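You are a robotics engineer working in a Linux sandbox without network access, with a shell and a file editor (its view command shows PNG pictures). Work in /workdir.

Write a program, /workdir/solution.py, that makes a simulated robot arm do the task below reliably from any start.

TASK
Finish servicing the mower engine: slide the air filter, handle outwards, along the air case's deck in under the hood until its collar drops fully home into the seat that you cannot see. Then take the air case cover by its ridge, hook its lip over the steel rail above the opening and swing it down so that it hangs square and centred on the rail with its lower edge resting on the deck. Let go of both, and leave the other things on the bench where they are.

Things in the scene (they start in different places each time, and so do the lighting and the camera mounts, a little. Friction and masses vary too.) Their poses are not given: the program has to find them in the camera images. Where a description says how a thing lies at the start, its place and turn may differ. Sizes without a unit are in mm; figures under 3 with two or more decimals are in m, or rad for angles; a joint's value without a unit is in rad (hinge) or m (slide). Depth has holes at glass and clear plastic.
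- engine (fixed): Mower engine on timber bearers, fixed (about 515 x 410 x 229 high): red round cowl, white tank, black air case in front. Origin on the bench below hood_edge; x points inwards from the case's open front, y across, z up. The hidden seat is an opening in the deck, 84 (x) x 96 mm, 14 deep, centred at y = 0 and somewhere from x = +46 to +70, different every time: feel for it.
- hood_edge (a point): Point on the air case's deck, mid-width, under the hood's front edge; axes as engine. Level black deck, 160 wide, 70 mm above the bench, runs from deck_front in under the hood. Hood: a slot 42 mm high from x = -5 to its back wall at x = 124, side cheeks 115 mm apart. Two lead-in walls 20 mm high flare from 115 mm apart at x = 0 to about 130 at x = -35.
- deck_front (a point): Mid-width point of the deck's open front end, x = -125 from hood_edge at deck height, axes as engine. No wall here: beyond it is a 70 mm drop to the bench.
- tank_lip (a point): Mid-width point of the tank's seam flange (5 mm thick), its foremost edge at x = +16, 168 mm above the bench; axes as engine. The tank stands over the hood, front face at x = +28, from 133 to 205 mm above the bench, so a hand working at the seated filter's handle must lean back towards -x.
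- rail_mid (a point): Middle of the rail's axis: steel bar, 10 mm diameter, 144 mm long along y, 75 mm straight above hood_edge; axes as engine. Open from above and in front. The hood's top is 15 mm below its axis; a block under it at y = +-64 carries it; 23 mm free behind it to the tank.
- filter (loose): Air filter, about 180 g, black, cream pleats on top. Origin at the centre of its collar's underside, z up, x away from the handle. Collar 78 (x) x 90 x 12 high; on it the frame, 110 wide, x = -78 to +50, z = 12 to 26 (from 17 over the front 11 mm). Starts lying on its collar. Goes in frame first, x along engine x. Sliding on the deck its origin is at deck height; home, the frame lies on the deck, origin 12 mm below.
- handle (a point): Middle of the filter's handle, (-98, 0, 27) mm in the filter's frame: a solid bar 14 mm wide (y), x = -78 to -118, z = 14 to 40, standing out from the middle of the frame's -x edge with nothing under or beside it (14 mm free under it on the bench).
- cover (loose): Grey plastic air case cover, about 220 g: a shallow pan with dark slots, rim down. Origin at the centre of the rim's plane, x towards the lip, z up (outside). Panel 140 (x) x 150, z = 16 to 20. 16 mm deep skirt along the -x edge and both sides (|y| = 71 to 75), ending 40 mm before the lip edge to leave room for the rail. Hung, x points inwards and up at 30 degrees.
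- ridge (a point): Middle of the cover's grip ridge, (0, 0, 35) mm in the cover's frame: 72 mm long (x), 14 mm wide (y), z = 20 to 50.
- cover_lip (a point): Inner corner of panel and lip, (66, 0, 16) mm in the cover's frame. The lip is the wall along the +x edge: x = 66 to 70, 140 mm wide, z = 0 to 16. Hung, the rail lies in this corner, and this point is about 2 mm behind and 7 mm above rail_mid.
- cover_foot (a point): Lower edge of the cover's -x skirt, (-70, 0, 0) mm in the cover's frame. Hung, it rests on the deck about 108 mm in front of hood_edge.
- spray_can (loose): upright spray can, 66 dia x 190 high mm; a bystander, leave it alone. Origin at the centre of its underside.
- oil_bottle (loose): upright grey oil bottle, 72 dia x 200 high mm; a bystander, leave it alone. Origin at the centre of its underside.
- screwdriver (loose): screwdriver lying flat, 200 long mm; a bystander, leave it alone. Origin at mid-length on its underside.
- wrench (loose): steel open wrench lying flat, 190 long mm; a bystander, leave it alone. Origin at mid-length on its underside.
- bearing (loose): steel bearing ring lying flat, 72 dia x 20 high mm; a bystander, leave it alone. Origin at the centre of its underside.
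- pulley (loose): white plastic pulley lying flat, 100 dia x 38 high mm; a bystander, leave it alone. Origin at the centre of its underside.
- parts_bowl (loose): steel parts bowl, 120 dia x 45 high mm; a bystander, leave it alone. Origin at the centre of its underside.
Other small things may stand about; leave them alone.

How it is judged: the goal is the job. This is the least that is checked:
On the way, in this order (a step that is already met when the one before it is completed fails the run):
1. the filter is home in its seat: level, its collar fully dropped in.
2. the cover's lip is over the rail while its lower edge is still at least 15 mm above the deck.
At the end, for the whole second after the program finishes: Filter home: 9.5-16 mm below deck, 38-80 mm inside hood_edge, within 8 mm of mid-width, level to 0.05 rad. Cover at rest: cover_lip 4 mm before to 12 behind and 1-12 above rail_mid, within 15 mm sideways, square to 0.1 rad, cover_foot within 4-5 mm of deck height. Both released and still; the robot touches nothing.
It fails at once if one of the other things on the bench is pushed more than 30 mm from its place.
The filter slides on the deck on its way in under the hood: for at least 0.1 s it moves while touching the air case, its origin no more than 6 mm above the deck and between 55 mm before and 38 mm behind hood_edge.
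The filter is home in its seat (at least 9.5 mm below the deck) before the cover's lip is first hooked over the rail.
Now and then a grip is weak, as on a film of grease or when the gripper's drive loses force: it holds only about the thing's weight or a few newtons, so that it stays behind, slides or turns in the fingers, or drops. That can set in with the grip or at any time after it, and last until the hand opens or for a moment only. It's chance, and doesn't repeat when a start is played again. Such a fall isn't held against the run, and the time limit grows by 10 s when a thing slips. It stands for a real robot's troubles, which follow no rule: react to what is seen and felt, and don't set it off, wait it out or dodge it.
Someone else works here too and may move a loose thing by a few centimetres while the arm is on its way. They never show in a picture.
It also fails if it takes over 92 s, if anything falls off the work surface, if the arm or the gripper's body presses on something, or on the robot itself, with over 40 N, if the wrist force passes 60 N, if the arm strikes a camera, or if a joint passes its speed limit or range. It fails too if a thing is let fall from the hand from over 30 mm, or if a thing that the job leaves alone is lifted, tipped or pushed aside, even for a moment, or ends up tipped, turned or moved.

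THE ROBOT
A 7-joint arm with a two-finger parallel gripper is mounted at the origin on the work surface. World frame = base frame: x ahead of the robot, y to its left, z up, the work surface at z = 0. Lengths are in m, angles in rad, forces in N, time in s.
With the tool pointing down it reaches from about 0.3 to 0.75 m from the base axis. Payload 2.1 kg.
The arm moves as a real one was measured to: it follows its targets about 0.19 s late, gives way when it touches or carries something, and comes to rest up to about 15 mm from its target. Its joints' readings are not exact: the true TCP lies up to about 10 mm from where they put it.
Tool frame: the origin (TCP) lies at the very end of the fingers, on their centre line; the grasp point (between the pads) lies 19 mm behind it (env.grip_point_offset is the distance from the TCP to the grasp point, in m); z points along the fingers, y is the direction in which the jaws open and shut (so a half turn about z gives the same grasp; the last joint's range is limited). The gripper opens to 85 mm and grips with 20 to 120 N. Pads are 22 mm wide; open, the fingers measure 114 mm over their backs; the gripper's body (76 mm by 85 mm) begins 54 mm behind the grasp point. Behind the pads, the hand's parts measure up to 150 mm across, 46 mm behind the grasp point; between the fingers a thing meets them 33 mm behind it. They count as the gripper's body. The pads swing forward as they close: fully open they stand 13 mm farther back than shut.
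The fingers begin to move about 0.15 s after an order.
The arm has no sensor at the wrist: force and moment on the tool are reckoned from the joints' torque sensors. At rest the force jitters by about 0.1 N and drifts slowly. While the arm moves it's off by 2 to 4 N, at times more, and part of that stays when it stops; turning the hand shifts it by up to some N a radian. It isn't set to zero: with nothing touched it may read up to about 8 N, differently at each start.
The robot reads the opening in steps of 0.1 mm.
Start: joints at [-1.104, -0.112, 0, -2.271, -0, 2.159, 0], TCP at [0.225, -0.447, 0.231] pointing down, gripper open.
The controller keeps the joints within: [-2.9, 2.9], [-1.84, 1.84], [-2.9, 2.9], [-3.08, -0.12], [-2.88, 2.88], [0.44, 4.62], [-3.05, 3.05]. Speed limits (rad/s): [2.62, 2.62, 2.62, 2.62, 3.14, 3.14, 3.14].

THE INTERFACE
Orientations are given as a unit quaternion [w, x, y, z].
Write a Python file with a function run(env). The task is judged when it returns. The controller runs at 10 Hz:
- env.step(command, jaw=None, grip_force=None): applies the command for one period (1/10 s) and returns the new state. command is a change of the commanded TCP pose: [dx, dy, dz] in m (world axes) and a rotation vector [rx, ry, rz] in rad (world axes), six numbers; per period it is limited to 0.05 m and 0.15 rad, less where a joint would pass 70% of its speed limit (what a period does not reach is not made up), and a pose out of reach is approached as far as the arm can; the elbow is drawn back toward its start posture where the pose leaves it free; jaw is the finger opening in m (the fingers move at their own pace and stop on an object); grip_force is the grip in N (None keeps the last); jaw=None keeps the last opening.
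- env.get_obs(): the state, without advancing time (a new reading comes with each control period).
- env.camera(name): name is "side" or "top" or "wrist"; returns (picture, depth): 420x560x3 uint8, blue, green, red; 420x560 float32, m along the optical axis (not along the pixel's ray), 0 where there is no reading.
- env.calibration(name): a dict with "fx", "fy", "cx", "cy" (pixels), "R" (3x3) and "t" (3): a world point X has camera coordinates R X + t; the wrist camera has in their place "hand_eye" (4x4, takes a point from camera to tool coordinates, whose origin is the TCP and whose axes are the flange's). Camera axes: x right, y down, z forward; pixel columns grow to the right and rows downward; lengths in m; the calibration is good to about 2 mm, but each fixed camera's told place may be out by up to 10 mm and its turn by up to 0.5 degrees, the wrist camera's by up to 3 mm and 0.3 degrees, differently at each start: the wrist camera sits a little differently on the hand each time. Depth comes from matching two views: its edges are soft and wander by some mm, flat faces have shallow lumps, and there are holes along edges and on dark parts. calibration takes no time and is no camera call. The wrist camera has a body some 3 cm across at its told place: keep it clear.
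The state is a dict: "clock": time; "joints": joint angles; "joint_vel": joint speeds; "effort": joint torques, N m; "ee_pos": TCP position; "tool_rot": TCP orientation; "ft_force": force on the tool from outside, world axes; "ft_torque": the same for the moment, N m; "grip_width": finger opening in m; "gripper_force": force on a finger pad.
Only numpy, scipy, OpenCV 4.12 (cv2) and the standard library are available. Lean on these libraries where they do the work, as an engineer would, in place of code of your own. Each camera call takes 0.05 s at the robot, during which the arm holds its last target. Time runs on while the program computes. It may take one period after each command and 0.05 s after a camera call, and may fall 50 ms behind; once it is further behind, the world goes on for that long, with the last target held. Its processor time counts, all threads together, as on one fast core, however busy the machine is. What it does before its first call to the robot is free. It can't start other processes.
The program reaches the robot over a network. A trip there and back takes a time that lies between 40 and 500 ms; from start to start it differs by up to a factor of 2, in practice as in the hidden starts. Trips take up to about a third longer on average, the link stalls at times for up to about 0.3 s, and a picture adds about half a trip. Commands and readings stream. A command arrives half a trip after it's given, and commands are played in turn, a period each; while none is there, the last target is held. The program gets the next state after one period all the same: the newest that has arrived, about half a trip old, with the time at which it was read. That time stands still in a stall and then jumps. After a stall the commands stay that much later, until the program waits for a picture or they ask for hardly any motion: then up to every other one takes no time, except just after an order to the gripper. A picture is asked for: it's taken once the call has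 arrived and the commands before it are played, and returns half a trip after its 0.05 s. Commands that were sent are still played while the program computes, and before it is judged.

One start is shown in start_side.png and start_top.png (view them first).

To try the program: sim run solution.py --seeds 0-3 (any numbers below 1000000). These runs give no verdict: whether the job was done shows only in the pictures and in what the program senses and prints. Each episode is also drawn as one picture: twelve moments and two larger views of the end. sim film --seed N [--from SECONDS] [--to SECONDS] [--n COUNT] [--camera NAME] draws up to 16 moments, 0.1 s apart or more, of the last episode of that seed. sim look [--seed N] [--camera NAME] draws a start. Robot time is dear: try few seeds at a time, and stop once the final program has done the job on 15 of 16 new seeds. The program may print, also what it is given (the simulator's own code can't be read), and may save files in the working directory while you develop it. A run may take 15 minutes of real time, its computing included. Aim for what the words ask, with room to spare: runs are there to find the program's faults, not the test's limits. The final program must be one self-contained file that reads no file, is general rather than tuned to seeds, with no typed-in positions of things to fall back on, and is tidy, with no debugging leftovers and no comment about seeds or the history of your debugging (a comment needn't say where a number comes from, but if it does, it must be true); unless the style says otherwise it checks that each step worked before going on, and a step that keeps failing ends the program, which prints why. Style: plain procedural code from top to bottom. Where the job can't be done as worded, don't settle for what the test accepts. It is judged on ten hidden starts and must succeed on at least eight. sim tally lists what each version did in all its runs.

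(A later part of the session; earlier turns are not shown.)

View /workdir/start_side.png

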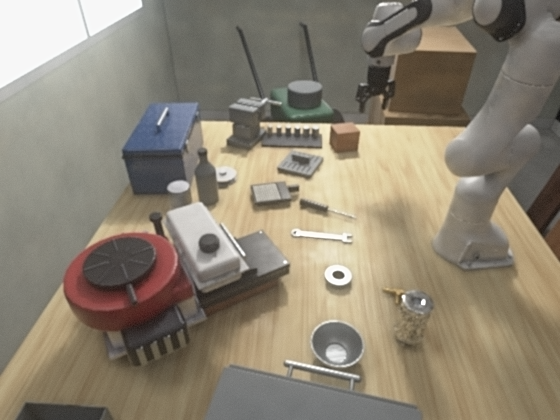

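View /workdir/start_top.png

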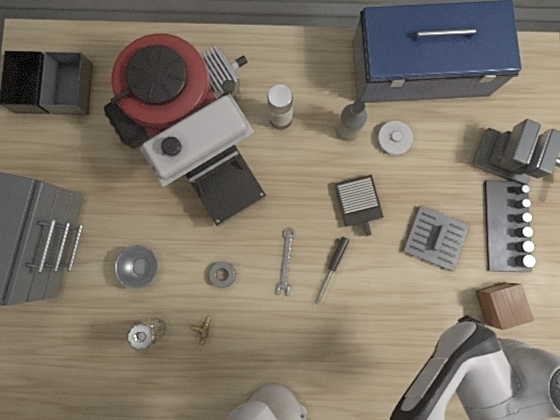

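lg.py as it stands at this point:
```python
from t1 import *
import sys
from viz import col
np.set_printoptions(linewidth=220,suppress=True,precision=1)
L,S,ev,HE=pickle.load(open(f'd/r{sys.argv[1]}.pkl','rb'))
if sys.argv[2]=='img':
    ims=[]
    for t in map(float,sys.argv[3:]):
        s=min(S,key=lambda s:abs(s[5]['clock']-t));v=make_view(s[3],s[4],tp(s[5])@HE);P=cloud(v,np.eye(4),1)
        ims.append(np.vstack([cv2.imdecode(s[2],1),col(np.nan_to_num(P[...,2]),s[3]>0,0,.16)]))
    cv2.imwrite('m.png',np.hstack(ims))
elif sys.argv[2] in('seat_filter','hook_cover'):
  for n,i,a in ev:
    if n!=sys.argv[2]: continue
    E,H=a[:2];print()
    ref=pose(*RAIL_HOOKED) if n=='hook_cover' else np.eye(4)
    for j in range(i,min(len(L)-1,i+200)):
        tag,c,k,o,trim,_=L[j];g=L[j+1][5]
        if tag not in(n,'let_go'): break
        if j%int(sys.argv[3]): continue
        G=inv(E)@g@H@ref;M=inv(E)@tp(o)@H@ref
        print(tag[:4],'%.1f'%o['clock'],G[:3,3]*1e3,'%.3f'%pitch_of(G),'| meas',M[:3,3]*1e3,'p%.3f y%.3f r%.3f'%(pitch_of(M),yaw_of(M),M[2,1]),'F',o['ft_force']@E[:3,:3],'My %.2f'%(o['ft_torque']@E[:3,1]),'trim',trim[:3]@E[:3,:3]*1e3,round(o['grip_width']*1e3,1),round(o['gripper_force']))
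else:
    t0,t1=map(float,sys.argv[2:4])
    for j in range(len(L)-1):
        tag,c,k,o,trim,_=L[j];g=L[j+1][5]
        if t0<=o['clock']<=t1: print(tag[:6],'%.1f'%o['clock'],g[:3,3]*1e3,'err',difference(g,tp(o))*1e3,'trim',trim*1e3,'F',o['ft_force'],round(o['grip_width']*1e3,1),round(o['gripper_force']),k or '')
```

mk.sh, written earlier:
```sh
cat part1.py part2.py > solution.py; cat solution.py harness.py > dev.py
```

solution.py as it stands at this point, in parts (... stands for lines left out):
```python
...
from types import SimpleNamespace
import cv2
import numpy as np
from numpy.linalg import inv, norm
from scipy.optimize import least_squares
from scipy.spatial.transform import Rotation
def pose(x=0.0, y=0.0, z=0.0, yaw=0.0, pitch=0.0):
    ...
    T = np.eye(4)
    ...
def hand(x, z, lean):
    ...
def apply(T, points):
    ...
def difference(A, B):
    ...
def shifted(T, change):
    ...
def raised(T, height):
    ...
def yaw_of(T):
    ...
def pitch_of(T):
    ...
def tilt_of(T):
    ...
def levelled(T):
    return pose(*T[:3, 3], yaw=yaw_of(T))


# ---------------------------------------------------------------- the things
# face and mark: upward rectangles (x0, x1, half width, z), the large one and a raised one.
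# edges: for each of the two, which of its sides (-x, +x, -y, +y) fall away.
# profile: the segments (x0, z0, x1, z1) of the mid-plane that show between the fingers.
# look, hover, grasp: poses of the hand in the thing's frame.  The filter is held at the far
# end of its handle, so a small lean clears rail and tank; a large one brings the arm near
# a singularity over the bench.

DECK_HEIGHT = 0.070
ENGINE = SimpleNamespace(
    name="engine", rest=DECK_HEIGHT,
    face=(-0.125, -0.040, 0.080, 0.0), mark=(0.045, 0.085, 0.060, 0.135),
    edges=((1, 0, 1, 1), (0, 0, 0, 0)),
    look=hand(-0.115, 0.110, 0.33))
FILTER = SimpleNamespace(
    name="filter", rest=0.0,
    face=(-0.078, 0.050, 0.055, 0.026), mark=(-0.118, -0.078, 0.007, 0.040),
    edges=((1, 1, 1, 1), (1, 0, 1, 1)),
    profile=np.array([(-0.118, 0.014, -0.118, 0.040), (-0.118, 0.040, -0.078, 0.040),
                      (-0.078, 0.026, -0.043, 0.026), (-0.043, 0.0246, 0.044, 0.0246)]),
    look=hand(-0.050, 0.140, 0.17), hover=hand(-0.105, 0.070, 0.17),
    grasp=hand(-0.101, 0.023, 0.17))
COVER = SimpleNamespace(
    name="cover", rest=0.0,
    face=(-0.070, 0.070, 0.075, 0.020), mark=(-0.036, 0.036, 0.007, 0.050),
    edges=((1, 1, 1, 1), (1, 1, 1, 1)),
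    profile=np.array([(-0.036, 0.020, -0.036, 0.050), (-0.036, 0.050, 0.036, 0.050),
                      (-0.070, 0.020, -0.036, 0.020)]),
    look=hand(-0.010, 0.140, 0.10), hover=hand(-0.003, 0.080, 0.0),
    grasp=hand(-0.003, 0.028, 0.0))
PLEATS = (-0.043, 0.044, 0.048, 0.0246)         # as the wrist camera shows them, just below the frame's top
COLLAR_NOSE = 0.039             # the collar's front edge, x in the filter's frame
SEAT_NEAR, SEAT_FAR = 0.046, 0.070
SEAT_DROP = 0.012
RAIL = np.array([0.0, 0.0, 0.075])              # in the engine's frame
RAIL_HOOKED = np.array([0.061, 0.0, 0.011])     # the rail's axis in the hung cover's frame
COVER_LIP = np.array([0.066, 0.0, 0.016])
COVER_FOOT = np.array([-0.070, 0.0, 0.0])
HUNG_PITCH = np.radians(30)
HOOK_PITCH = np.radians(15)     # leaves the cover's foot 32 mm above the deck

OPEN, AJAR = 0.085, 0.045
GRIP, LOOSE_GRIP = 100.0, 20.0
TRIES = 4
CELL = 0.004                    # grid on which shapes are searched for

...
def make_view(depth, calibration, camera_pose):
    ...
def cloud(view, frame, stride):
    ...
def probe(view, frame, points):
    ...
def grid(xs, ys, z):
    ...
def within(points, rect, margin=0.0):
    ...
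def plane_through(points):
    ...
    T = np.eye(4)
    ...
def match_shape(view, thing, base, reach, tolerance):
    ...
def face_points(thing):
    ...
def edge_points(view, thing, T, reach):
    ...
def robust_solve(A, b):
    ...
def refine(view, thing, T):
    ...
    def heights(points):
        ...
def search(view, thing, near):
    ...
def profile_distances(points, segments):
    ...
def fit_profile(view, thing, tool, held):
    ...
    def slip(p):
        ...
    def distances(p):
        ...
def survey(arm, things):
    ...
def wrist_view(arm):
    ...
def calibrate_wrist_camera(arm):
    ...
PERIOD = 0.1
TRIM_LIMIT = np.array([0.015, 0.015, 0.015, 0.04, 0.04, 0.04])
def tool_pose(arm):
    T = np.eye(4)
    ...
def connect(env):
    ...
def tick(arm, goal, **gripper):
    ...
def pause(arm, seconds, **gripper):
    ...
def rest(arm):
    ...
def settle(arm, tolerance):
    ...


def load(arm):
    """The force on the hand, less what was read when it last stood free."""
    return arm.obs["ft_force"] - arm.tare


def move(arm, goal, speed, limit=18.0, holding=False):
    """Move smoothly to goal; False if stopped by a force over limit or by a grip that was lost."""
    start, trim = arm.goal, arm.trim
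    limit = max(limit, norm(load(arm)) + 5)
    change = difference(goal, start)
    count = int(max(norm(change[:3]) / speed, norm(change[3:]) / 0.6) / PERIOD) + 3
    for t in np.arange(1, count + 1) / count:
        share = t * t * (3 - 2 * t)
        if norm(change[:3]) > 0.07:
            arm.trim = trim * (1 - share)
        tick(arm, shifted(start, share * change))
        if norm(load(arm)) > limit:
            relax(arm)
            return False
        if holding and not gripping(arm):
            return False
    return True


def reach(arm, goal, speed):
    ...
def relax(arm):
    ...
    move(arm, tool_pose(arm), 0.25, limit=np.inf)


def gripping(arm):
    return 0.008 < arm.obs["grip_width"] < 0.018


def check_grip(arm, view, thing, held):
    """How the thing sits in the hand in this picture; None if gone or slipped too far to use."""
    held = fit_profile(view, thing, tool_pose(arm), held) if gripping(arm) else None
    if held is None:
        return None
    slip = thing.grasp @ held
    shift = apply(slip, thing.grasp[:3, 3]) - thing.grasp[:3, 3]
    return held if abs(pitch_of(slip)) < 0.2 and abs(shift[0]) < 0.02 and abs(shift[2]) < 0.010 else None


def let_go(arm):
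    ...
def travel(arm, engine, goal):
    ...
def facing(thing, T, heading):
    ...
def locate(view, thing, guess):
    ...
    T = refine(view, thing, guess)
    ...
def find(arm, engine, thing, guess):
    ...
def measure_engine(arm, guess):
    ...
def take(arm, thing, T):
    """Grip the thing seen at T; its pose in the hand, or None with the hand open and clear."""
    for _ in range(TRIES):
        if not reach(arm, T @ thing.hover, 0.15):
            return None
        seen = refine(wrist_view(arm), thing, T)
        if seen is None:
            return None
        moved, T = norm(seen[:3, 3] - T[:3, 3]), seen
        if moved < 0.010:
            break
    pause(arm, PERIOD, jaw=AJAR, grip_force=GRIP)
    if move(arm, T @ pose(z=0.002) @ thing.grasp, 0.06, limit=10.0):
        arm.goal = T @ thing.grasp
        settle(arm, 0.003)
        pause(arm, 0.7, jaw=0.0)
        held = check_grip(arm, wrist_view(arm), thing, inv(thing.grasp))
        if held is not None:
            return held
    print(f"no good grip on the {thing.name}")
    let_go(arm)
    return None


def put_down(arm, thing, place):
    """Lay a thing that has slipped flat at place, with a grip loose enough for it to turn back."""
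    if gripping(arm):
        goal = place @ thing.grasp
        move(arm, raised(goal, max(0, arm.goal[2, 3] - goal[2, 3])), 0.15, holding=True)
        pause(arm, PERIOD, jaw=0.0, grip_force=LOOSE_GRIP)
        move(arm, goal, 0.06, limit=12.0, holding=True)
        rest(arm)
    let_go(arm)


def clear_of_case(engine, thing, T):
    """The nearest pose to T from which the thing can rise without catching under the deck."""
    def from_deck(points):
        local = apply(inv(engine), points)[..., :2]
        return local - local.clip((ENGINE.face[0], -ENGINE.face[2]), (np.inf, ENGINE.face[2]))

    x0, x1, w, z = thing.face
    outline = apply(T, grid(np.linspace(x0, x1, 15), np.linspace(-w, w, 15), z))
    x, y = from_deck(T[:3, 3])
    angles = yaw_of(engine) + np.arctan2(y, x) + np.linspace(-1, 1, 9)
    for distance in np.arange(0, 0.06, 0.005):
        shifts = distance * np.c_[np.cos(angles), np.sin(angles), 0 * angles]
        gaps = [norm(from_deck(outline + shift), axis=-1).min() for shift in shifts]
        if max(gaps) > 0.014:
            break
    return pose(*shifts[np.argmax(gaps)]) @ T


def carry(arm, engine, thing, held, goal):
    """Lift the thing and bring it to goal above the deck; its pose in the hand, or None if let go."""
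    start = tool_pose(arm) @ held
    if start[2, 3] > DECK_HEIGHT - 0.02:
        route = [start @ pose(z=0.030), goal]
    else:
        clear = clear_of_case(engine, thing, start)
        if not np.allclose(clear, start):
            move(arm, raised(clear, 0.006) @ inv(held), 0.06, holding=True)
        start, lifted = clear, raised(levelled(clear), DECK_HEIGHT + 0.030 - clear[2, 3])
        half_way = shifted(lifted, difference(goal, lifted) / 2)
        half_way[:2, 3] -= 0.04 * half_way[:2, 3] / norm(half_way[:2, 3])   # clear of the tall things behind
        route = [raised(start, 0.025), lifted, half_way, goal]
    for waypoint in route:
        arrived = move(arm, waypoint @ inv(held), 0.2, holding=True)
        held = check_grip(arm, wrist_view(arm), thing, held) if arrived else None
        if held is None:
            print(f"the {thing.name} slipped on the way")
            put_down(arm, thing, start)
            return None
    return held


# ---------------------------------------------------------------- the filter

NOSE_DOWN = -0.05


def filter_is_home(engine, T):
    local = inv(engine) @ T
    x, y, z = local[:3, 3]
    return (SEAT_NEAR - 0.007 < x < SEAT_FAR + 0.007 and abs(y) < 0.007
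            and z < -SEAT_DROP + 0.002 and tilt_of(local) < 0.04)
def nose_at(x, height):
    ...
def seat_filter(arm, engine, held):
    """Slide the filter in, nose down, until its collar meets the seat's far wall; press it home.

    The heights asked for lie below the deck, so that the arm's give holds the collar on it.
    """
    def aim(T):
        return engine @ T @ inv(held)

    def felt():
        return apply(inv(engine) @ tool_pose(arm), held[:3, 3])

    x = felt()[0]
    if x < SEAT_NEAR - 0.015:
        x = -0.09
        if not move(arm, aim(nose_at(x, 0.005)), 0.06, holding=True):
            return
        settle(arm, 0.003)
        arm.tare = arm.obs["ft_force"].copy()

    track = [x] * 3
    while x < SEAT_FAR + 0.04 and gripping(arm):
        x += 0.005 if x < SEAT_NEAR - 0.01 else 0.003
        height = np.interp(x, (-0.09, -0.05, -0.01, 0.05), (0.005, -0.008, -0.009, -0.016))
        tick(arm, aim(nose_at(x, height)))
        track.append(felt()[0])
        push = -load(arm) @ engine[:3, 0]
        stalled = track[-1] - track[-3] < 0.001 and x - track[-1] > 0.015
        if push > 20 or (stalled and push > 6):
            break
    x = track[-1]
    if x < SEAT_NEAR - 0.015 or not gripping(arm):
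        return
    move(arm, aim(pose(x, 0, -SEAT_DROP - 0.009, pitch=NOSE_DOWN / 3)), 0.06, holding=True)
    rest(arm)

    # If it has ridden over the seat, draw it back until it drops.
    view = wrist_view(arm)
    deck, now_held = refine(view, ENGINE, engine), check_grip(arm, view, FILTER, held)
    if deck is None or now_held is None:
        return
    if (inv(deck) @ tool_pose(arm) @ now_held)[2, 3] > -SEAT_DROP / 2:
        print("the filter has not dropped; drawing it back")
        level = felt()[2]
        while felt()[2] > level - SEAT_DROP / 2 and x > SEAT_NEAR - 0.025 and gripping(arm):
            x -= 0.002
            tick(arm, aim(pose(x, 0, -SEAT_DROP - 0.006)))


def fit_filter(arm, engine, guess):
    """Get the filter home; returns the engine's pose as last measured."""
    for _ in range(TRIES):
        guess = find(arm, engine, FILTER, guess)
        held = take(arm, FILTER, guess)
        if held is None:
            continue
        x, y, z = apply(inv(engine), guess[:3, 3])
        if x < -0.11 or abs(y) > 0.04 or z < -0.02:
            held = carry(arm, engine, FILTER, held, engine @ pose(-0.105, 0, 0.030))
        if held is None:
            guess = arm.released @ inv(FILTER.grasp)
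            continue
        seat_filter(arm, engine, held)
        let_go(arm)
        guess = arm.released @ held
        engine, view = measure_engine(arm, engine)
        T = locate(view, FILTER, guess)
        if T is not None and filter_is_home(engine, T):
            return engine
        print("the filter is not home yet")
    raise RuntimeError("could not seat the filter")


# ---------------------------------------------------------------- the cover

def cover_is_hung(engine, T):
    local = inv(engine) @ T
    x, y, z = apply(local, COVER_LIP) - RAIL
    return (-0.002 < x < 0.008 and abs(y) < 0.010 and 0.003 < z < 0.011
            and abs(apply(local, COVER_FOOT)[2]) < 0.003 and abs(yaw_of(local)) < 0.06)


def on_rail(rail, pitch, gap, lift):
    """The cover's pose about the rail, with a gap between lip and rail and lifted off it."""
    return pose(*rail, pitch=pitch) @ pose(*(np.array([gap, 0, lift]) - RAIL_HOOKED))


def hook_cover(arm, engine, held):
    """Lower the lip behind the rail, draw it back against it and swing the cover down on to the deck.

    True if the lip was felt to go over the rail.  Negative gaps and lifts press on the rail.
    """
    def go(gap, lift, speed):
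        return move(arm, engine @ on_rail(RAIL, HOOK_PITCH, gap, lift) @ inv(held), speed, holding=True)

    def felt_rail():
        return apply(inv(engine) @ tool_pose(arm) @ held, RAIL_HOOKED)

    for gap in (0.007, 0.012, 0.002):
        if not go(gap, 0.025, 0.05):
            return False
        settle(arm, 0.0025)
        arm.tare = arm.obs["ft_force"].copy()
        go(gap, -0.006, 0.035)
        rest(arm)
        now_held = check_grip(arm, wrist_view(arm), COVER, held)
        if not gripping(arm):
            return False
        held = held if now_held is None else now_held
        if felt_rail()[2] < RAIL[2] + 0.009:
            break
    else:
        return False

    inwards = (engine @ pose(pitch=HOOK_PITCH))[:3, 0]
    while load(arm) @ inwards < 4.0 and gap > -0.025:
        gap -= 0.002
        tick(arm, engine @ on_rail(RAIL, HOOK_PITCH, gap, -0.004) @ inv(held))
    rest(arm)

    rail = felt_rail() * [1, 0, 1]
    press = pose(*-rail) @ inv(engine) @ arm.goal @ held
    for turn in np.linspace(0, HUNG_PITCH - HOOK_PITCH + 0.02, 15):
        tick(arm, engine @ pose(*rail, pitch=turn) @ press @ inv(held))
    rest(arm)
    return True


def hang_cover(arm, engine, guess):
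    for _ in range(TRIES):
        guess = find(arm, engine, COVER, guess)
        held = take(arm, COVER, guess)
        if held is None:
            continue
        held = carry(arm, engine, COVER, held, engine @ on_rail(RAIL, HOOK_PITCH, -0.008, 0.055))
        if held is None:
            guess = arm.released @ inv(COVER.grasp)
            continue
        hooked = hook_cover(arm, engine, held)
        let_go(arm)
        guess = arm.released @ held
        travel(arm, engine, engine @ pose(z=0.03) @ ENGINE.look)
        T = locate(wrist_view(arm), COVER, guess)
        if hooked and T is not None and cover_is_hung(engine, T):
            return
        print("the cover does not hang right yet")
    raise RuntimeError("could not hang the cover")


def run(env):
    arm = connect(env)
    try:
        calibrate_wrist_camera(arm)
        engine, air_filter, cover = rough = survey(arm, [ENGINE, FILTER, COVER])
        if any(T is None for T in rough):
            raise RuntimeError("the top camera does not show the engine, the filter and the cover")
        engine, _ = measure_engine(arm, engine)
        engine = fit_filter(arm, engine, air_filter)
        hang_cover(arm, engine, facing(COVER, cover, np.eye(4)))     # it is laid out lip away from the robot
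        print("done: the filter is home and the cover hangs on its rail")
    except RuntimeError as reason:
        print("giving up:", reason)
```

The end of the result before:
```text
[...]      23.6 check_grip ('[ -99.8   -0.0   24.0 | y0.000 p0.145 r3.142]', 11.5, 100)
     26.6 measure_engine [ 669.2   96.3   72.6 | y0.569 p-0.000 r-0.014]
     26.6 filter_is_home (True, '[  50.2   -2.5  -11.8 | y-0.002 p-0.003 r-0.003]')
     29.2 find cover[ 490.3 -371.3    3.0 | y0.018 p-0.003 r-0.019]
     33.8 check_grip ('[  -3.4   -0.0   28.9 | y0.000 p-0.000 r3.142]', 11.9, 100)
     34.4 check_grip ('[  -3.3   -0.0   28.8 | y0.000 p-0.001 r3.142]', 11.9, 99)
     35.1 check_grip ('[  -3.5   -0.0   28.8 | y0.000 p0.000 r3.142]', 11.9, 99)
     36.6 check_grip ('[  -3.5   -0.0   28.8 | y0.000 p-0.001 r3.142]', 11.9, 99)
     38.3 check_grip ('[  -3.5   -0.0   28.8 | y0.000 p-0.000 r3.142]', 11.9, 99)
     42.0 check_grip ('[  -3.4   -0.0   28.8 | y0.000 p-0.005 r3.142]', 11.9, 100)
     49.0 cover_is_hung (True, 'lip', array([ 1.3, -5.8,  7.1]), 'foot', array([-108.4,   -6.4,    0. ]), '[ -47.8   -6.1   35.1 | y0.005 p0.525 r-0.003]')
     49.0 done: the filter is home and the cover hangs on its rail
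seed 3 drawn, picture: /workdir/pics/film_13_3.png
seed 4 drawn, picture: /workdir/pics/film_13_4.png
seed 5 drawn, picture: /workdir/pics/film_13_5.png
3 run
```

```bash
cd /workdir; python3 lg.py 10 hook_cover 3; python3 lg.py 11 hook_cover 4;  python3 lg.py 12 33 36 | cut -c1-32,125-200; python3 lg.py 11 seat_filter 4
```

```text

hook 35.9 [-19.2   0.  122.8] 0.261 | meas [-30.2   5.9 118.9] p0.252 y0.007 r0.016 F [-1.2  0.  -2.3] My 0.75 trim [0. 0. 0.] 12.0 99
hook 36.2 [ -9.    0.  111.4] 0.262 | meas [-27.2   5.1 114.8] p0.250 y0.007 r0.017 F [-0.2 -0.5 -2.6] My 0.59 trim [0. 0. 0.] 12.0 99
hook 36.5 [ -0.5  -0.  101.8] 0.262 | meas [-18.1   6.1 103.7] p0.249 y0.007 r0.018 F [-0.1 -1.7 -3. ] My 0.56 trim [0. 0. 0.] 12.0 99
hook 36.8 [  0.3  -0.  101. ] 0.262 | meas [-10.3   6.   94.1] p0.248 y0.007 r0.019 F [-0.5 -1.  -2.6] My 0.64 trim [0. 0. 0.] 12.0 99
hook 37.1 [  0.3  -0.  101. ] 0.262 | meas [-8.4  4.7 93.6] p0.249 y0.008 r0.017 F [-0.2 -0.8 -3.7] My 0.57 trim [0. 0. 0.] 12.0 99
hook 37.3 [  0.3  -0.  101. ] 0.262 | meas [-8.1  4.3 93.9] p0.249 y0.008 r0.015 F [-0.9 -0.1 -4.2] My 0.70 trim [ 8.7 -3.9  6.5] 12.0 99
hook 37.7 [  0.3  -0.  101. ] 0.262 | meas [  0.3   1.  102.3] p0.263 y0.000 r0.002 F [-0.3 -0.1 -4.1] My 0.63 trim [ 8.7 -3.9  6.5] 12.0 99
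hook 38.0 [ 1.8  0.  95.5] 0.262 | meas [ -0.2   0.1 101.1] p0.261 y-0.001 r0.001 F [-1.  -1.1 -4.7] My 0.71 trim [ 8.7 -3.9  6.5] 12.0 99
hook 38.3 [ 4.8  0.  84. ] 0.262 | meas [ 0.3  0.1 98.8] p0.260 y0.000 r-0.001 F [-1.6 -1.9 -2.2] My 0.79 trim [ 8.7 -3.9  6.5] 12.0 99
hook 38.6 [ 7.6  0.  73.6] 0.262 | meas [ 2.4  0.3 88.1] p0.259 y0.000 r-0.001 F [ 0.1 -1.8 -1.7] My 0.54 trim [ 8.7 -3.9  6.5] 12.0 99
hook 38.8 [ 8.3  0.  71. ] 0.262 | meas [ 4.6  0.3 78.7] p0.259 y0.000 r-0.001 F [-1.1  0.  -3.4] My 0.71 trim [ 8.7 -3.9  6.5] 12.0 99
hook 39.2 [ 8.3  0.  71. ] 0.262 | meas [ 7.6 -1.  77.4] p0.263 y0.001 r-0.005 F [-1.5 -0.1  0.6] My 0.56 trim [ 8.7 -3.9  6.5] 12.0 100
hook 39.8 [ 3.9 -0.  71.7] 0.259 | meas [ 7.8 -1.1 77.5] p0.263 y0.002 r-0.006 F [-1.4  0.4  0.3] My 0.53 trim [ 8.7 -3.9  6.5] 12.0 100
hook 40.1 [-1.9 -0.  70.2] 0.259 | meas [ 7.7 -1.4 77.5] p0.263 y0.001 r-0.007 F [-0.9  1.   0.3] My 0.37 trim [ 8.7 -3.9  6.5] 12.0 100
hook 40.4 [-7.7 -0.  68.6] 0.259 | meas [ 7.  -3.4 77.1] p0.264 y-0.001 r-0.008 F [-1.5  0.1  2.1] My 0.30 trim [ 8.7 -3.9  6.5] 12.0 100
hook 40.7 [-13.5  -0.   67. ] 0.259 | meas [ 6.8 -3.7 77. ] p0.267 y-0.001 r-0.010 F [-0.5  0.1  3.8] My 0.02 trim [ 8.7 -3.9  6.5] 12.0 100
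hook 41.0 [-19.3  -0.   65.5] 0.259 | meas [ 3.  -5.7 76.3] p0.270 y-0.005 r-0.014 F [ 0.8 -0.5  4.4] My -0.27 trim [ 8.7 -3.9  6.5] 12.0 100
hook 41.3 [-23.2   0.   64.5] 0.259 | meas [-0.3 -6.6 75.7] p0.275 y-0.007 r-0.018 F [ 2.5 -0.3  2.3] My -0.82 trim [ 8.7 -3.9  6.5] 12.0 100
hook 41.6 [-23.2   0.   64.5] 0.259 | meas [-0.5 -6.7 75.9] p0.282 y-0.007 r-0.022 F [ 4.1 -0.9  1.3] My -1.14 trim [ 8.7 -3.9  6.5] 12.0 100
hook 41.9 [-23.  -0.  64.] 0.279 | meas [-0.5 -6.7 76. ] p0.283 y-0.007 r-0.022 F [ 3.9 -1.4  1.4] My -1.12 trim [ 8.7 -3.9  6.5] 12.0 100
hook 42.2 [-22.2  -0.   62.7] 0.340 | meas [-0.3 -6.4 75.9] p0.313 y-0.008 r-0.021 F [ 1.4 -0.5  4.7] My -0.65 trim [ 8.7 -3.9  6.5] 12.0 100
hook 42.5 [-21.3  -0.   61.4] 0.400 | meas [ 0.1 -5.9 75.9] p0.371 y-0.009 r-0.019 F [ 1.6 -1.4  5.2] My -0.74 trim [ 8.7 -3.9  6.5] 12.0 100
hook 42.8 [-20.4   0.   60.1] 0.461 | meas [-0.1 -5.4 76.8] p0.434 y-0.005 r-0.019 F [ 5.8 -2.6  1.1] My -1.08 trim [ 8.7 -3.9  6.5] 12.0 100
hook 43.1 [-19.4  -0.   59. ] 0.521 | meas [ 0.1 -4.8 76.9] p0.497 y-0.004 r-0.018 F [ 5.2 -1.3  2.4] My -0.97 trim [ 8.7 -3.9  6.5] 12.0 100
hook 43.4 [-19.   -0.   58.6] 0.541 | meas [-0.6 -4.8 79.2] p0.554 y-0.004 r-0.015 F [1.6 0.2 6.1] My -0.30 trim [ 8.7 -3.9  6.5] 12.0 100
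hook 43.7 [-10.6  -4.3  65.9] 0.554 | meas [-1.4 -4.8 80.2] p0.565 y-0.005 r-0.012 F [ 2.3 -0.3  5.2] My -0.27 trim [ 8.7 -3.9  6.5] 12.0 100
let_ 44.0 [-1.4 -4.8 80.2] 0.565 | meas [-1.4 -4.9 80.5] p0.566 y-0.006 r-0.011 F [ 1.6 -0.9  3.3] My 0.06 trim [0. 0. 0.] 12.0 100
let_ 44.3 [-1.4 -4.8 80.2] 0.565 | meas [-1.4 -4.9 80.5] p0.566 y-0.006 r-0.011 F [ 0.1 -0.4 -1.4] My 0.82 trim [0. 0. 0.] 22.8 0
let_ 44.6 [-2.9 -4.8 82.6] 0.565 | meas [-1.5 -5.4 80.5] p0.566 y-0.005 r-0.012 F [0.2 0.6 0.1] My 0.74 trim [0. 0. 0.] 45.0 0
let_ 44.9 [-17.6  -4.3 105.8] 0.565 | meas [-1.4 -6.4 82.6] p0.570 y-0.006 r-0.011 F [-0.6 -0.4 -1.4] My 0.92 trim [0. 0. 0.] 45.0 0
let_ 45.2 [-28.2  -4.  122.5] 0.565 | meas [ -9.3 -10.  102.1] p0.575 y-0.007 r-0.013 F [-0.9 -1.6 -2.1] My 1.03 trim [0. 0. 0.] 45.0 0

hook 38.4 [-21.2  -0.  125.1] 0.262 | meas [-32.5   4.4 119.4] p0.241 y0.016 r-0.001 F [-3.9 -4.7 -4.1] My 1.73 trim [0. 0. 0.] 11.9 99
hook 38.8 [ -9.    0.  111.4] 0.262 | meas [-27.6   3.4 114.8] p0.243 y0.016 r0.001 F [-5.4 -4.3 -3. ] My 2.12 trim [0. 0. 0.] 11.9 99
hook 39.2 [  0.3  -0.  101. ] 0.262 | meas [-14.1   5.6  99.8] p0.247 y0.013 r0.008 F [-4.5 -3.6 -1.8] My 1.99 trim [0. 0. 0.] 11.9 99
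hook 39.6 [  0.3  -0.  101. ] 0.262 | meas [-8.5  4.5 93.9] p0.247 y0.012 r0.010 F [-5.  -3.  -2.5] My 2.14 trim [0. 0. 0.] 11.9 99
hook 40.0 [  0.3  -0.  101. ] 0.262 | meas [-3.8  1.7 98.5] p0.256 y0.004 r0.003 F [-4.5 -3.4 -3. ] My 1.97 trim [ 8.5 -3.1  5.8] 11.9 99
hook 40.4 [  0.5   0.  100.3] 0.262 | meas [  0.    0.5 101.7] p0.262 y0.001 r0.000 F [-5.2 -4.  -2. ] My 2.21 trim [ 8.5 -3.1  5.8] 11.9 99
hook 40.8 [ 3.8 -0.  88. ] 0.262 | meas [ 0.6  0.2 97.9] p0.261 y0.001 r-0.001 F [-4.8 -3.4 -0.9] My 2.05 trim [ 8.5 -3.1  5.8] 11.9 99
hook 41.2 [ 7.6 -0.  73.6] 0.262 | meas [ 3.8  0.5 82.5] p0.259 y0.001 r-0.002 F [-2.6 -3.1 -1.7] My 1.40 trim [ 8.5 -3.1  5.8] 11.9 99
hook 41.6 [ 8.3  0.  71. ] 0.262 | meas [ 7.2 -0.9 77.3] p0.263 y0.001 r-0.005 F [-5.  -3.   0.1] My 1.71 trim [ 8.5 -3.1  5.8] 11.9 100
hook 42.1 [ 5.9  0.  72.1] 0.257 | meas [ 7.4 -1.  77.3] p0.262 y0.002 r-0.006 F [-5.6 -2.7  0.9] My 1.82 trim [ 8.5 -3.1  5.8] 11.9 100
hook 42.5 [-1.8  0.  70. ] 0.257 | meas [ 7.2 -1.3 77.2] p0.262 y0.002 r-0.007 F [-4.8 -2.   0.8] My 1.58 trim [ 8.5 -3.1  5.8] 11.9 100
hook 42.9 [-9.5 -0.  68. ] 0.257 | meas [ 5.3 -4.4 76.4] p0.262 y-0.007 r-0.005 F [-4.3 -1.8  1.9] My 1.15 trim [ 8.5 -3.1  5.8] 11.9 100
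hook 43.3 [-17.2   0.   65.9] 0.257 | meas [ 2.2 -6.4 75.6] p0.266 y-0.019 r-0.004 F [-3.7 -2.6  2. ] My 1.01 trim [ 8.5 -3.1  5.8] 11.9 100
hook 43.8 [-21.1  -0.   64.9] 0.257 | meas [ 0.7 -6.8 75.5] p0.277 y-0.015 r-0.010 F [-0.7 -2.8  1.2] My 0.22 trim [ 8.5 -3.1  5.8] 11.9 100
hook 44.1 [-21.1  -0.   64.9] 0.257 | meas [ 0.6 -6.8 75.5] p0.279 y-0.013 r-0.011 F [-0.4 -2.9  1.5] My 0.24 trim [ 8.5 -3.1  5.8] 11.9 100
hook 44.5 [-20.1  -0.   63.2] 0.338 | meas [ 0.7 -6.7 75.4] p0.311 y-0.014 r-0.008 F [-2.3 -2.8  4.2] My 0.63 trim [ 8.5 -3.1  5.8] 11.9 100
hook 44.9 [-19.1  -0.   61.5] 0.419 | meas [ 1.1 -6.1 75.6] p0.391 y-0.016 r-0.005 F [-1.8 -3.4  2.8] My 0.60 trim [ 8.5 -3.1  5.8] 11.9 100
hook 45.4 [-17.8  -0.   60. ] 0.499 | meas [ 0.8 -5.2 76.3] p0.477 y-0.012 r-0.007 F [-0.7 -3.9 -0.4] My 0.97 trim [ 8.5 -3.1  5.8] 11.9 100
hook 45.7 [-17.2  -0.   59.3] 0.539 | meas [ 0.2 -5.1 77.9] p0.550 y-0.012 r-0.004 F [-3.6 -4.6  5. ] My 1.44 trim [ 8.5 -3.1  5.8] 11.9 100
let_ 46.1 [-6.9 -4.2 69.5] 0.557 | meas [-1.  -5.2 79.4] p0.568 y-0.011 r-0.003 F [-3.5 -4.   7.9] My 1.17 trim [0. 0. 0.] 11.9 101
let_ 46.5 [-1.  -5.2 79.4] 0.567 | meas [-0.9 -5.2 79.8] p0.568 y-0.011 r-0.003 F [-5.4 -4.5  2.7] My 2.19 trim [0. 0. 0.] 11.9 100
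let_ 46.9 [-2.5 -5.1 81.8] 0.567 | meas [-1.7 -6.7 79.3] p0.567 y-0.013 r-0.004 F [-3.6 -3.7 -1.5] My 2.05 trim [0. 0. 0.] 45.0 0
let_ 47.4 [-22.5  -4.8 113.3] 0.567 | meas [ -3.7 -10.1  83.2] p0.569 y-0.014 r-0.006 F [-3.3 -2.2 -3.9] My 2.17 trim [0. 0. 0.] 45.0 0
take 33.0 [ 532.1 -409.6   34.6].9] 45.0 0 
take 33.1 [ 532.1 -409.6   34.6]  1.4] 45.0 0 
take 33.2 [ 532.1 -409.6   34.6]  1.2] 45.0 0 {'jaw': 0.0}
take 33.4 [ 532.1 -409.6   34.6] 45.0 0 {'jaw': 0.0}
take 33.5 [ 532.1 -409.6   34.6]  0.7] 34.2 0 {'jaw': 0.0}
take 33.6 [ 532.1 -409.6   34.6]  0.8] 19.2 0 {'jaw': 0.0}
take 33.7 [ 532.1 -409.6   34.6] -1.8] 11.7 99 {'jaw': 0.0}
take 33.8 [ 532.1 -409.6   34.6]  0.8] 11.7 100 {'jaw': 0.0}
take 33.9 [ 532.1 -409.6   34.6] -2. ] 13.3 33 {'jaw': 0.0}
carry 34.1 [ 532.2 -409.7   38.54 -0.2] 13.9 8 
carry 34.2 [ 532.4 -409.9   47.37 -0.5] 13.9 7 
carry 34.3 [ 532.7 -410.1   56. 8 -1.8] 13.9 7 
carry 34.4 [ 532.8 -410.2   60. 4 -1. ] 13.9 7 
carry 34.6 [ 533.  -410.2   65.47 -2. ] 13.9 5 
carry 34.7 [ 533.5 -410.3   78.95 -1.7] 13.6 7 
carry 34.8 [ 534.2 -410.4   96.52.4 3 
carry 34.9 [ 536.2 -412.   114. ] 0.1 0 
let_go 35.0 [ 536.7 -412.3  108.
let_go 35.1 [ 537.8 -412.9   95.
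let_go 35.2 [ 539.1 -413.5   80. 0 
let_go 35.3 [ 540.2 -414.1   67. 0 
let_go 35.4 [ 540.6 -414.4   62. 0 
let_go 35.5 [ 540.6 -414.4   62.{'jaw': 0.045}
let_go 35.6 [ 540.6 -414.4   62. 0 {'jaw': 0.045}
let_go 35.7 [ 540.6 -414.4   62.8 0 {'jaw': 0.045}
let_go 35.8 [ 540.6 -414.4   62. {'jaw': 0.045}
let_go 35.9 [ 540.6 -414.4   62. {'jaw': 0.045}

seat 17.2 [-95.9   0.   16.1] -0.030 | meas [-110.3   -1.7   22.5] p-0.010 y-0.012 r-0.010 F [-4.1 -2.3 -2.3] My 1.73 trim [0. 0. 0.] 11.5 98
seat 17.6 [-90.    0.    6.9] -0.050 | meas [-98.3   3.1   8.4] p-0.033 y0.006 r0.000 F [-4.3 -2.9 -3. ] My 1.77 trim [0. 0. 0.] 11.5 98
seat 18.0 [-90.    0.    6.9] -0.050 | meas [-93.4   3.2   2.9] p-0.041 y0.007 r0.002 F [-3.6 -4.  -3.7] My 1.42 trim [0. 0. 0.] 11.5 98
seat 18.4 [-90.    0.    6.9] -0.050 | meas [-89.7   1.5   7. ] p-0.048 y0.002 r0.000 F [-3.9 -2.9 -2.6] My 1.60 trim [ 3.7 -2.4  4.9] 11.5 98
seat 18.8 [-80.   -0.    3.7] -0.050 | meas [-89.    0.7   7.7] p-0.049 y0.001 r0.001 F [-4.4 -3.2 -2.8] My 1.71 trim [ 3.7 -2.4  4.9] 11.5 98
seat 19.2 [-60.    0.   -2.8] -0.050 | meas [-74.1   2.1   3.9] p-0.049 y0.001 r0.001 F [-4.9 -1.9 -0.9] My 2.03 trim [ 3.7 -2.4  4.9] 11.5 98
seat 19.6 [-40.   -0.   -6.3] -0.050 | meas [-53.2  -0.2   1.1] p-0.045 y-0.000 r-0.002 F [-4.2 -4.1  0.3] My 1.36 trim [ 3.7 -2.4  4.9] 11.5 99
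seat 20.0 [-20.    0.   -6.8] -0.050 | meas [-33.2  -2.    1. ] p-0.041 y-0.001 r-0.003 F [-4.7 -4.3 -0.4] My 1.51 trim [ 3.7 -2.4  4.9] 11.5 99
seat 20.4 [ 0.  -0.  -8.2] -0.050 | meas [-12.8  -2.1   0.5] p-0.041 y-0.001 r-0.003 F [-5.6 -3.9 -0.4] My 1.80 trim [ 3.7 -2.4  4.9] 11.5 99
seat 20.8 [ 20.    0.  -10.6] -0.050 | meas [ 7.3 -2.1 -0.3] p-0.039 y-0.001 r-0.002 F [-6.3 -3.   0.2] My 1.91 trim [ 3.7 -2.4  4.9] 11.5 99
seat 21.2 [ 40.   -0.  -12.9] -0.050 | meas [27.  -2.1 -0.9] p-0.039 y-0.000 r-0.002 F [-5.7 -4.9  2.6] My 1.84 trim [ 3.7 -2.4  4.9] 11.5 99
seat 21.6 [ 52.    0.  -14.1] -0.050 | meas [44.3 -2.  -1.9] p-0.039 y0.000 r-0.002 F [-5.4 -4.1  2.6] My 1.67 trim [ 3.7 -2.4  4.9] 11.5 99
seat 22.0 [ 64.    0.  -14.1] -0.050 | meas [ 50.1  -1.1 -10.5] p-0.054 y0.000 r0.005 F [-8.7 -2.8  1.1] My 2.25 trim [ 3.7 -2.4  4.9] 11.5 99
seat 22.4 [ 64.9  -0.  -15.9] -0.041 | meas [ 50.   -1.2 -10. ] p-0.071 y0.000 r0.009 F [-12.8  -2.1   3.4] My 3.24 trim [ 3.7 -2.4  4.9] 11.5 99
seat 22.8 [ 50.1   0.  -21. ] -0.017 | meas [ 49.4  -1.8 -12.6] p-0.065 y-0.002 r0.005 F [-11.    0.4   7.7] My 2.33 trim [ 3.7 -2.4  4.9] 11.5 100
seat 23.2 [ 50.1   0.  -21. ] -0.017 | meas [ 49.7  -2.  -13.7] p-0.046 y-0.004 r-0.004 F [-9.4 -1.1  6.4] My 1.75 trim [ 3.7 -2.4  4.9] 11.5 100
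let_ 23.9 [ 49.7  -2.  -13.8] -0.045 | meas [ 49.8  -2.  -13.3] p-0.045 y-0.004 r-0.004 F [-9.8 -1.9  5.2] My 1.99 trim [0. 0. 0.] 11.5 99
let_ 24.2 [ 49.7  -2.  -13.8] -0.045 | meas [ 49.7  -1.9 -13.3] p-0.045 y-0.004 r-0.004 F [-4.5 -4.7 -0.6] My 1.58 trim [0. 0. 0.] 39.8 0
let_ 24.6 [47.1 -1.9  5.8] -0.045 | meas [ 49.7  -1.9 -13.3] p-0.045 y-0.004 r-0.004 F [-4.5 -4.4 -1.1] My 1.61 trim [0. 0. 0.] 45.0 0
let_ 25.1 [43.1 -1.8 35.8] -0.045 | meas [50.5 -2.9 13.4] p-0.036 y-0.004 r-0.007 F [-1.8 -3.7 -1.9] My 0.72 trim [0. 0. 0.] 45.0 0
```

```bash
cd /workdir; cat > ed.py <<'E'
def rep(s,a,b):
    assert s.count(a)==1,(a,s.count(a)); return s.replace(a,b)
def between(s,a,b,new):
    i=s.index(a);j=s.index(b,i);return s[:i]+new+s[j:]
E
python3 - <<'E'
from ed import *
s=open('part2.py').read()
s=rep(s,"limit=18.0, holding=False):\n    \"\"\"Move smoothly to goal; False if stopped by a force over limit or by a grip that was lost.","limit=18.0, keep=None):\n    \"\"\"Move smoothly to goal; False if stopped by a force over limit, or once keep(arm) fails.")
s=rep(s,"if holding and not gripping(arm):","if keep is not None and not keep(arm):")
s=rep(s,"def check_grip(","""def gripping_firmly(arm):
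    return gripping(arm) and arm.obs["gripper_force"] > GRIP / 3


def check_grip(""")
s=between(s,"        if held is not None:\n            return held\n    print","    print",'''        if held is not None and gripping_firmly(arm):
            return held
''')
s=between(s,"def put_down","def clear_of_case",'''def put_down(arm, thing, place):
    """Lay a thing that has slipped flat at place, with a grip loose enough for it to turn back."""
    goal = place @ thing.grasp
    if gripping(arm) and move(arm, raised(goal, max(0, arm.goal[2, 3] - goal[2, 3])), 0.2, keep=gripping):
        pause(arm, PERIOD, jaw=0.0, grip_force=LOOSE_GRIP)
        move(arm, goal, 0.07, limit=14.0, keep=gripping)
    rest(arm)
    let_go(arm)


''')
s=between(s,"def carry(","# -------",'''def carry(arm, engine, thing, held, goal):
    """Lift the thing and bring it to goal above the deck; its pose in the hand, or None if let go."""
    start = tool_pose(arm) @ held
    on_deck = refuge = engine @ thing.on_deck
    if start[2, 3] > DECK_HEIGHT - 0.02:
        route = [start @ pose(z=0.030), goal]
    else:
        clear = clear_of_case(engine, thing, start)
        if not np.allclose(clear, start):
            move(arm, raised(clear, 0.006) @ inv(held), 0.06, keep=gripping_firmly)
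        refuge = pose(*clear[:2, 3], engine[2, 3] - DECK_HEIGHT, yaw_of(clear))
        lifted = raised(refuge, DECK_HEIGHT + 0.030)
        half_way = shifted(lifted, difference(goal, lifted) / 2)
        half_way[:2, 3] -= 0.04 * half_way[:2, 3] / norm(half_way[:2, 3])   # clear of the tall things behind
        route = [raised(clear, 0.025), lifted, half_way, goal]
    for waypoint in route:
        arrived = gripping_firmly(arm) and move(arm, waypoint @ inv(held), 0.2, keep=gripping_firmly)
        now_held = check_grip(arm, wrist_view(arm), thing, held) if arrived else None
        if now_held is None:
            print(f"the {thing.name} is slipping")
            over_deck = norm((tool_pose(arm) @ held - on_deck)[:2, 3]) < 0.07
            put_down(arm, thing, on_deck if over_deck else refuge)
            return None
        held = now_held
    return held


''')
s=rep(s,"nose_at(x, 0.005)), 0.06, holding=True)","nose_at(x, 0.005)), 0.06, keep=gripping)")
s=rep(s,"while x < SEAT_FAR + 0.04 and gripping(arm):","while x < SEAT_FAR + 0.04 and gripping_firmly(arm):")
s=rep(s,"if x < SEAT_NEAR - 0.015 or not gripping(arm):\n        return\n","if x < SEAT_NEAR - 0.015 or not gripping_firmly(arm):\n        rest(arm)\n        return\n")
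s=rep(s,"pitch=NOSE_DOWN / 3)), 0.06, holding=True)","pitch=NOSE_DOWN / 3)), 0.06, keep=gripping)")
s=between(s,"def fit_filter","# -------",'''def fit_filter(arm, engine, guess):
    """Get the filter home; returns the engine's pose as last measured."""
    seen = None
    for _ in range(TRIES):
        guess, seen = find(arm, engine, FILTER, guess) if seen is None else seen, None
        held = take(arm, FILTER, guess)
        if held is None:
            continue
        x, y, z = apply(inv(engine), guess[:3, 3])
        if x < -0.11 or abs(y) > 0.04 or z < -0.02:
            held = carry(arm, engine, FILTER, held, engine @ pose(-0.105, 0, 0.030))
        if held is None:
            guess = arm.released @ inv(FILTER.grasp)
            continue
        seat_filter(arm, engine, held)
        let_go(arm)
        guess = arm.released @ held
        engine, view = measure_engine(arm, engine)
        seen = locate(view, FILTER, guess)
        if seen is not None and filter_is_home(engine, seen):
            return engine
        print("the filter is not home yet")
    raise RuntimeError("could not seat the filter")


''')
s=between(s,"def on_rail","def run(",'''def on_rail(gap, lift):
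    """The cover at its hooking pitch, with a gap between lip and rail and lifted off the rail."""
    return pose(*RAIL, pitch=HOOK_PITCH) @ pose(*(np.array([gap, 0, lift]) - RAIL_HOOKED))


def hook_cover(arm, engine, held):
    """Lower the lip behind the rail, draw it back against it and swing the cover down on to the deck.

    True if the lip was felt to go over the rail.  Negative gaps and lifts press on the rail.
    """
    def aim(T):
        return engine @ T @ inv(held)

    def felt(point):
        return apply(inv(engine) @ tool_pose(arm) @ held, point)

    def tick_centred(T):
        arm.trim[:3] -= 0.15 * felt(np.zeros(3))[1] * engine[:3, 1]
        tick(arm, aim(T))

    for gap in (0.007, 0.012, 0.002):
        move(arm, aim(on_rail(gap, 0.025)), 0.05, keep=gripping)
        settle(arm, 0.0025)
        arm.tare = arm.obs["ft_force"].copy()
        move(arm, aim(on_rail(gap, -0.006)), 0.035, keep=gripping)
        rest(arm)
        if not gripping(arm):
            return False
        now_held = check_grip(arm, wrist_view(arm), COVER, held)
        held = held if now_held is None else now_held
        hooked = felt(RAIL_HOOKED)[2] < RAIL[2] + 0.009
        if hooked:
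            break

    inwards = (engine @ pose(pitch=HOOK_PITCH))[:3, 0]
    while hooked and load(arm) @ inwards < 3.0 and gap > -0.021:
        gap -= 0.002
        tick_centred(on_rail(gap, -0.004))
    rest(arm)

    pivot = felt(RAIL_HOOKED)
    foot = felt(COVER_FOOT) - pivot
    swing = np.arcsin(pivot[2] / norm(foot)) + np.arcsin(foot[2] / norm(foot))
    pressed = pose(*-pivot) @ inv(engine) @ arm.goal @ held
    for turn in np.linspace(0, swing, 15):
        tick_centred(pose(*pivot, pitch=turn) @ pressed)
    rest(arm)
    return hooked


def hang_cover(arm, engine, guess):
    seen = None
    for _ in range(TRIES):
        guess, seen = find(arm, engine, COVER, guess) if seen is None else seen, None
        held = take(arm, COVER, guess)
        if held is None:
            continue
        held = carry(arm, engine, COVER, held, engine @ on_rail(-0.004, 0.055))
        if held is None:
            guess = arm.released @ inv(COVER.grasp)
            continue
        hooked = hook_cover(arm, engine, held)
        let_go(arm)
        guess = arm.released @ held
        travel(arm, engine, engine @ pose(z=0.03) @ ENGINE.look)
        seen = locate(wrist_view(arm), COVER, guess)
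        if hooked and seen is not None and cover_is_hung(engine, seen):
            return
        print("the cover does not hang right yet")
    raise RuntimeError("could not hang the cover")


''')
s=rep(s,"HUNG_PITCH","HUNG_PITCH") if 'HUNG_PITCH' in s else s
open('part2.py','w').write(s)
s=open('part1.py').read()
s=rep(s,"HUNG_PITCH = np.radians(30)\n","")
s=rep(s,"grasp=hand(-0.101, 0.023, 0.17))","grasp=hand(-0.101, 0.023, 0.17), on_deck=pose(-0.080))")
s=rep(s,"grasp=hand(-0.003, 0.028, 0.0))","grasp=hand(-0.003, 0.028, 0.0), on_deck=pose(-0.105))")
s=rep(s,"# a singularity over the bench.\n","# a singularity over the bench.\n# on_deck: where it can be laid on the deck, in the engine's frame.\n")
open('part1.py','w').write(s)
E
cat > slip.py <<'E'

def _setup(E,say):
    # plan: list of (tag, nth entry of tag, steps into it, duration steps or None, jaw)
    st={'on':None,'n':0,'done':set()}
    def hook(s,k):
        k=dict(k)
        if k.get('jaw') is not None:
            if st['on'] is not None and k['jaw']>.02: st['on']=None
            if st['on'] is not None: k['jaw']=st['on'][4]
        for j,p in enumerate(PLAN):
            hits=[e for e in s.ev if e[0]==p[0] and (p[0]!='carry' or (('hang_cover' in [x[0] for x in s.ev[:s.ev.index(e)]]) if 0 else True))]
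            if j not in st['done'] and len(hits)>p[1] and len(s.L)>=hits[p[1]][1]+p[2]:
                st['done'].add(j);st['on']=p;st['n']=0;k['jaw']=p[4];say('EMULATED SLIP',p)
        if st['on'] is not None:
            st['n']+=1
            if st['on'][3] is not None and st['n']>st['on'][3]: st['on']=None;k['jaw']=0.0
        return k
    E.hook=hook
E
sed -i "s/hits=\[e for e in s.ev if e\[0\]==p\[0\].*/hits=[e for e in s.ev if e[0]==p[0]]/" slip.py
cat > sl.sh <<'E'
# usage: sl.sh seed plan
(cat solution.py; echo "PLAN=$2"; cat slip.py harness.py) > devs_$1.py; sim run devs_$1.py --seeds $1 | grep -v "calibrate\|survey\|check_grip ('"
E
sh mk.sh; sh sl.sh 6 "[('carry',0,17,None,.0139),('carry',2,18,None,.0141)]"; sh sl.sh 7 "[('carry',0,12,4,.0142),('hook_cover',0,8,None,.0141)]"
```

```text
seed 6: ran (78.91 s, 1.07 s of it while the program computed)
  peaks (forces smoothed over 0.04 s; joint_speed as a share of its limit): {'wrist_N': 12.33, 'joint_speed': 0.32}
  printed:
    log 13
      4.9 measure_engine [ 696.6  104.1   77.1 | y0.606 p0.004 r-0.017]
      7.2 find filter[ 457.1 -307.0    6.0 | y0.129 p-0.004 r-0.019]
     13.9 EMULATED SLIP ('carry', 0, 17, None, 0.0139)
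     14.2 the filter is slipping
     21.1 find filter[ 453.8 -305.0    5.9 | y0.116 p-0.004 r-0.019]
     40.6 measure_engine [ 696.7  103.8   76.6 | y0.604 p0.000 r-0.019]
     40.6 filter_is_home (True, '[  72.4   -0.5  -11.5 | y0.008 p0.003 r-0.002]')
     43.4 find cover[ 573.4 -140.5    7.2 | y-0.411 p0.018 r-0.014]
     50.5 EMULATED SLIP ('carry', 2, 18, None, 0.0141)
     50.8 the cover is slipping
     58.2 find cover[ 534.9  -42.9    4.7 | y0.285 p0.001 r-0.022]
     77.5 cover_is_hung (True, 'lip', array([1.3, 2.4, 6.7]), 'foot', array([-1.085e+02,  1.800e+00, -1.000e-01]), '[ -47.9    2.1   34.9 | y0.005 p0.524 r-0.001]')
     77.5 done: the filter is home and the cover hangs on its rail
seed 6 drawn, picture: /workdir/pics/film_14_6.png
1 run
seed 7: stopped at 92.01 s: out of time (92.01 s, 0.97 s of it while the program computed)
  peaks (forces smoothed over 0.04 s; joint_speed as a share of its limit): {'wrist_N': 13.1, 'joint_speed': 0.41}
  printed:
    log 14
      5.8 measure_engine [ 575.5  200.7   76.1 | y0.556 p0.010 r-0.013]
      8.6 find filter[ 439.6 -352.2    4.3 | y0.152 p-0.004 r-0.014]
     15.2 EMULATED SLIP ('carry', 0, 12, 4, 0.0142)
     15.4 the filter is slipping
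     19.6 find filter[ 413.3 -332.7    3.9 | y0.304 p-0.012 r-0.017]
     39.2 measure_engine [ 575.6  201.0   76.1 | y0.555 p0.010 r-0.011]
     39.2 filter_is_home (True, '[  55.6    0.4  -12.2 | y0.003 p-0.006 r0.001]')
     41.4 find cover[ 515.1  -66.5    5.2 | y-0.162 p0.015 r-0.013]
     51.1 EMULATED SLIP ('hook_cover', 0, 8, None, 0.0141)
     54.2 check_grip (None, 14.1, 0)
     60.5 cover_is_hung (False, 'lip', array([ 10.8,  -1.5, -79.2]), 'foot', array([-125.2,   -1.5,  -20. ]), '[ -55.2   -1.5  -20.1 | y-0.000 p-0.002 r-0.001]')
     60.5 the cover does not hang right yet
     66.2 check_grip (None, 11.5, 98)
     66.2 the cover is slipping
     70.9 find cover[ 394.7   95.0   14.2 | y0.625 p-0.000 r0.118]
     89.5 cover_is_hung (False, 'lip', array([1.7, 0.4, 6.8]), 'foot', array([-112.7,    0. ,    6.5]), '[ -50.1    0.2   37.9 | y0.002 p0.464 r-0.004]')
     89.5 the cover does not hang right yet
seed 7 drawn, picture: /workdir/pics/film_15_7.png
1 run
```

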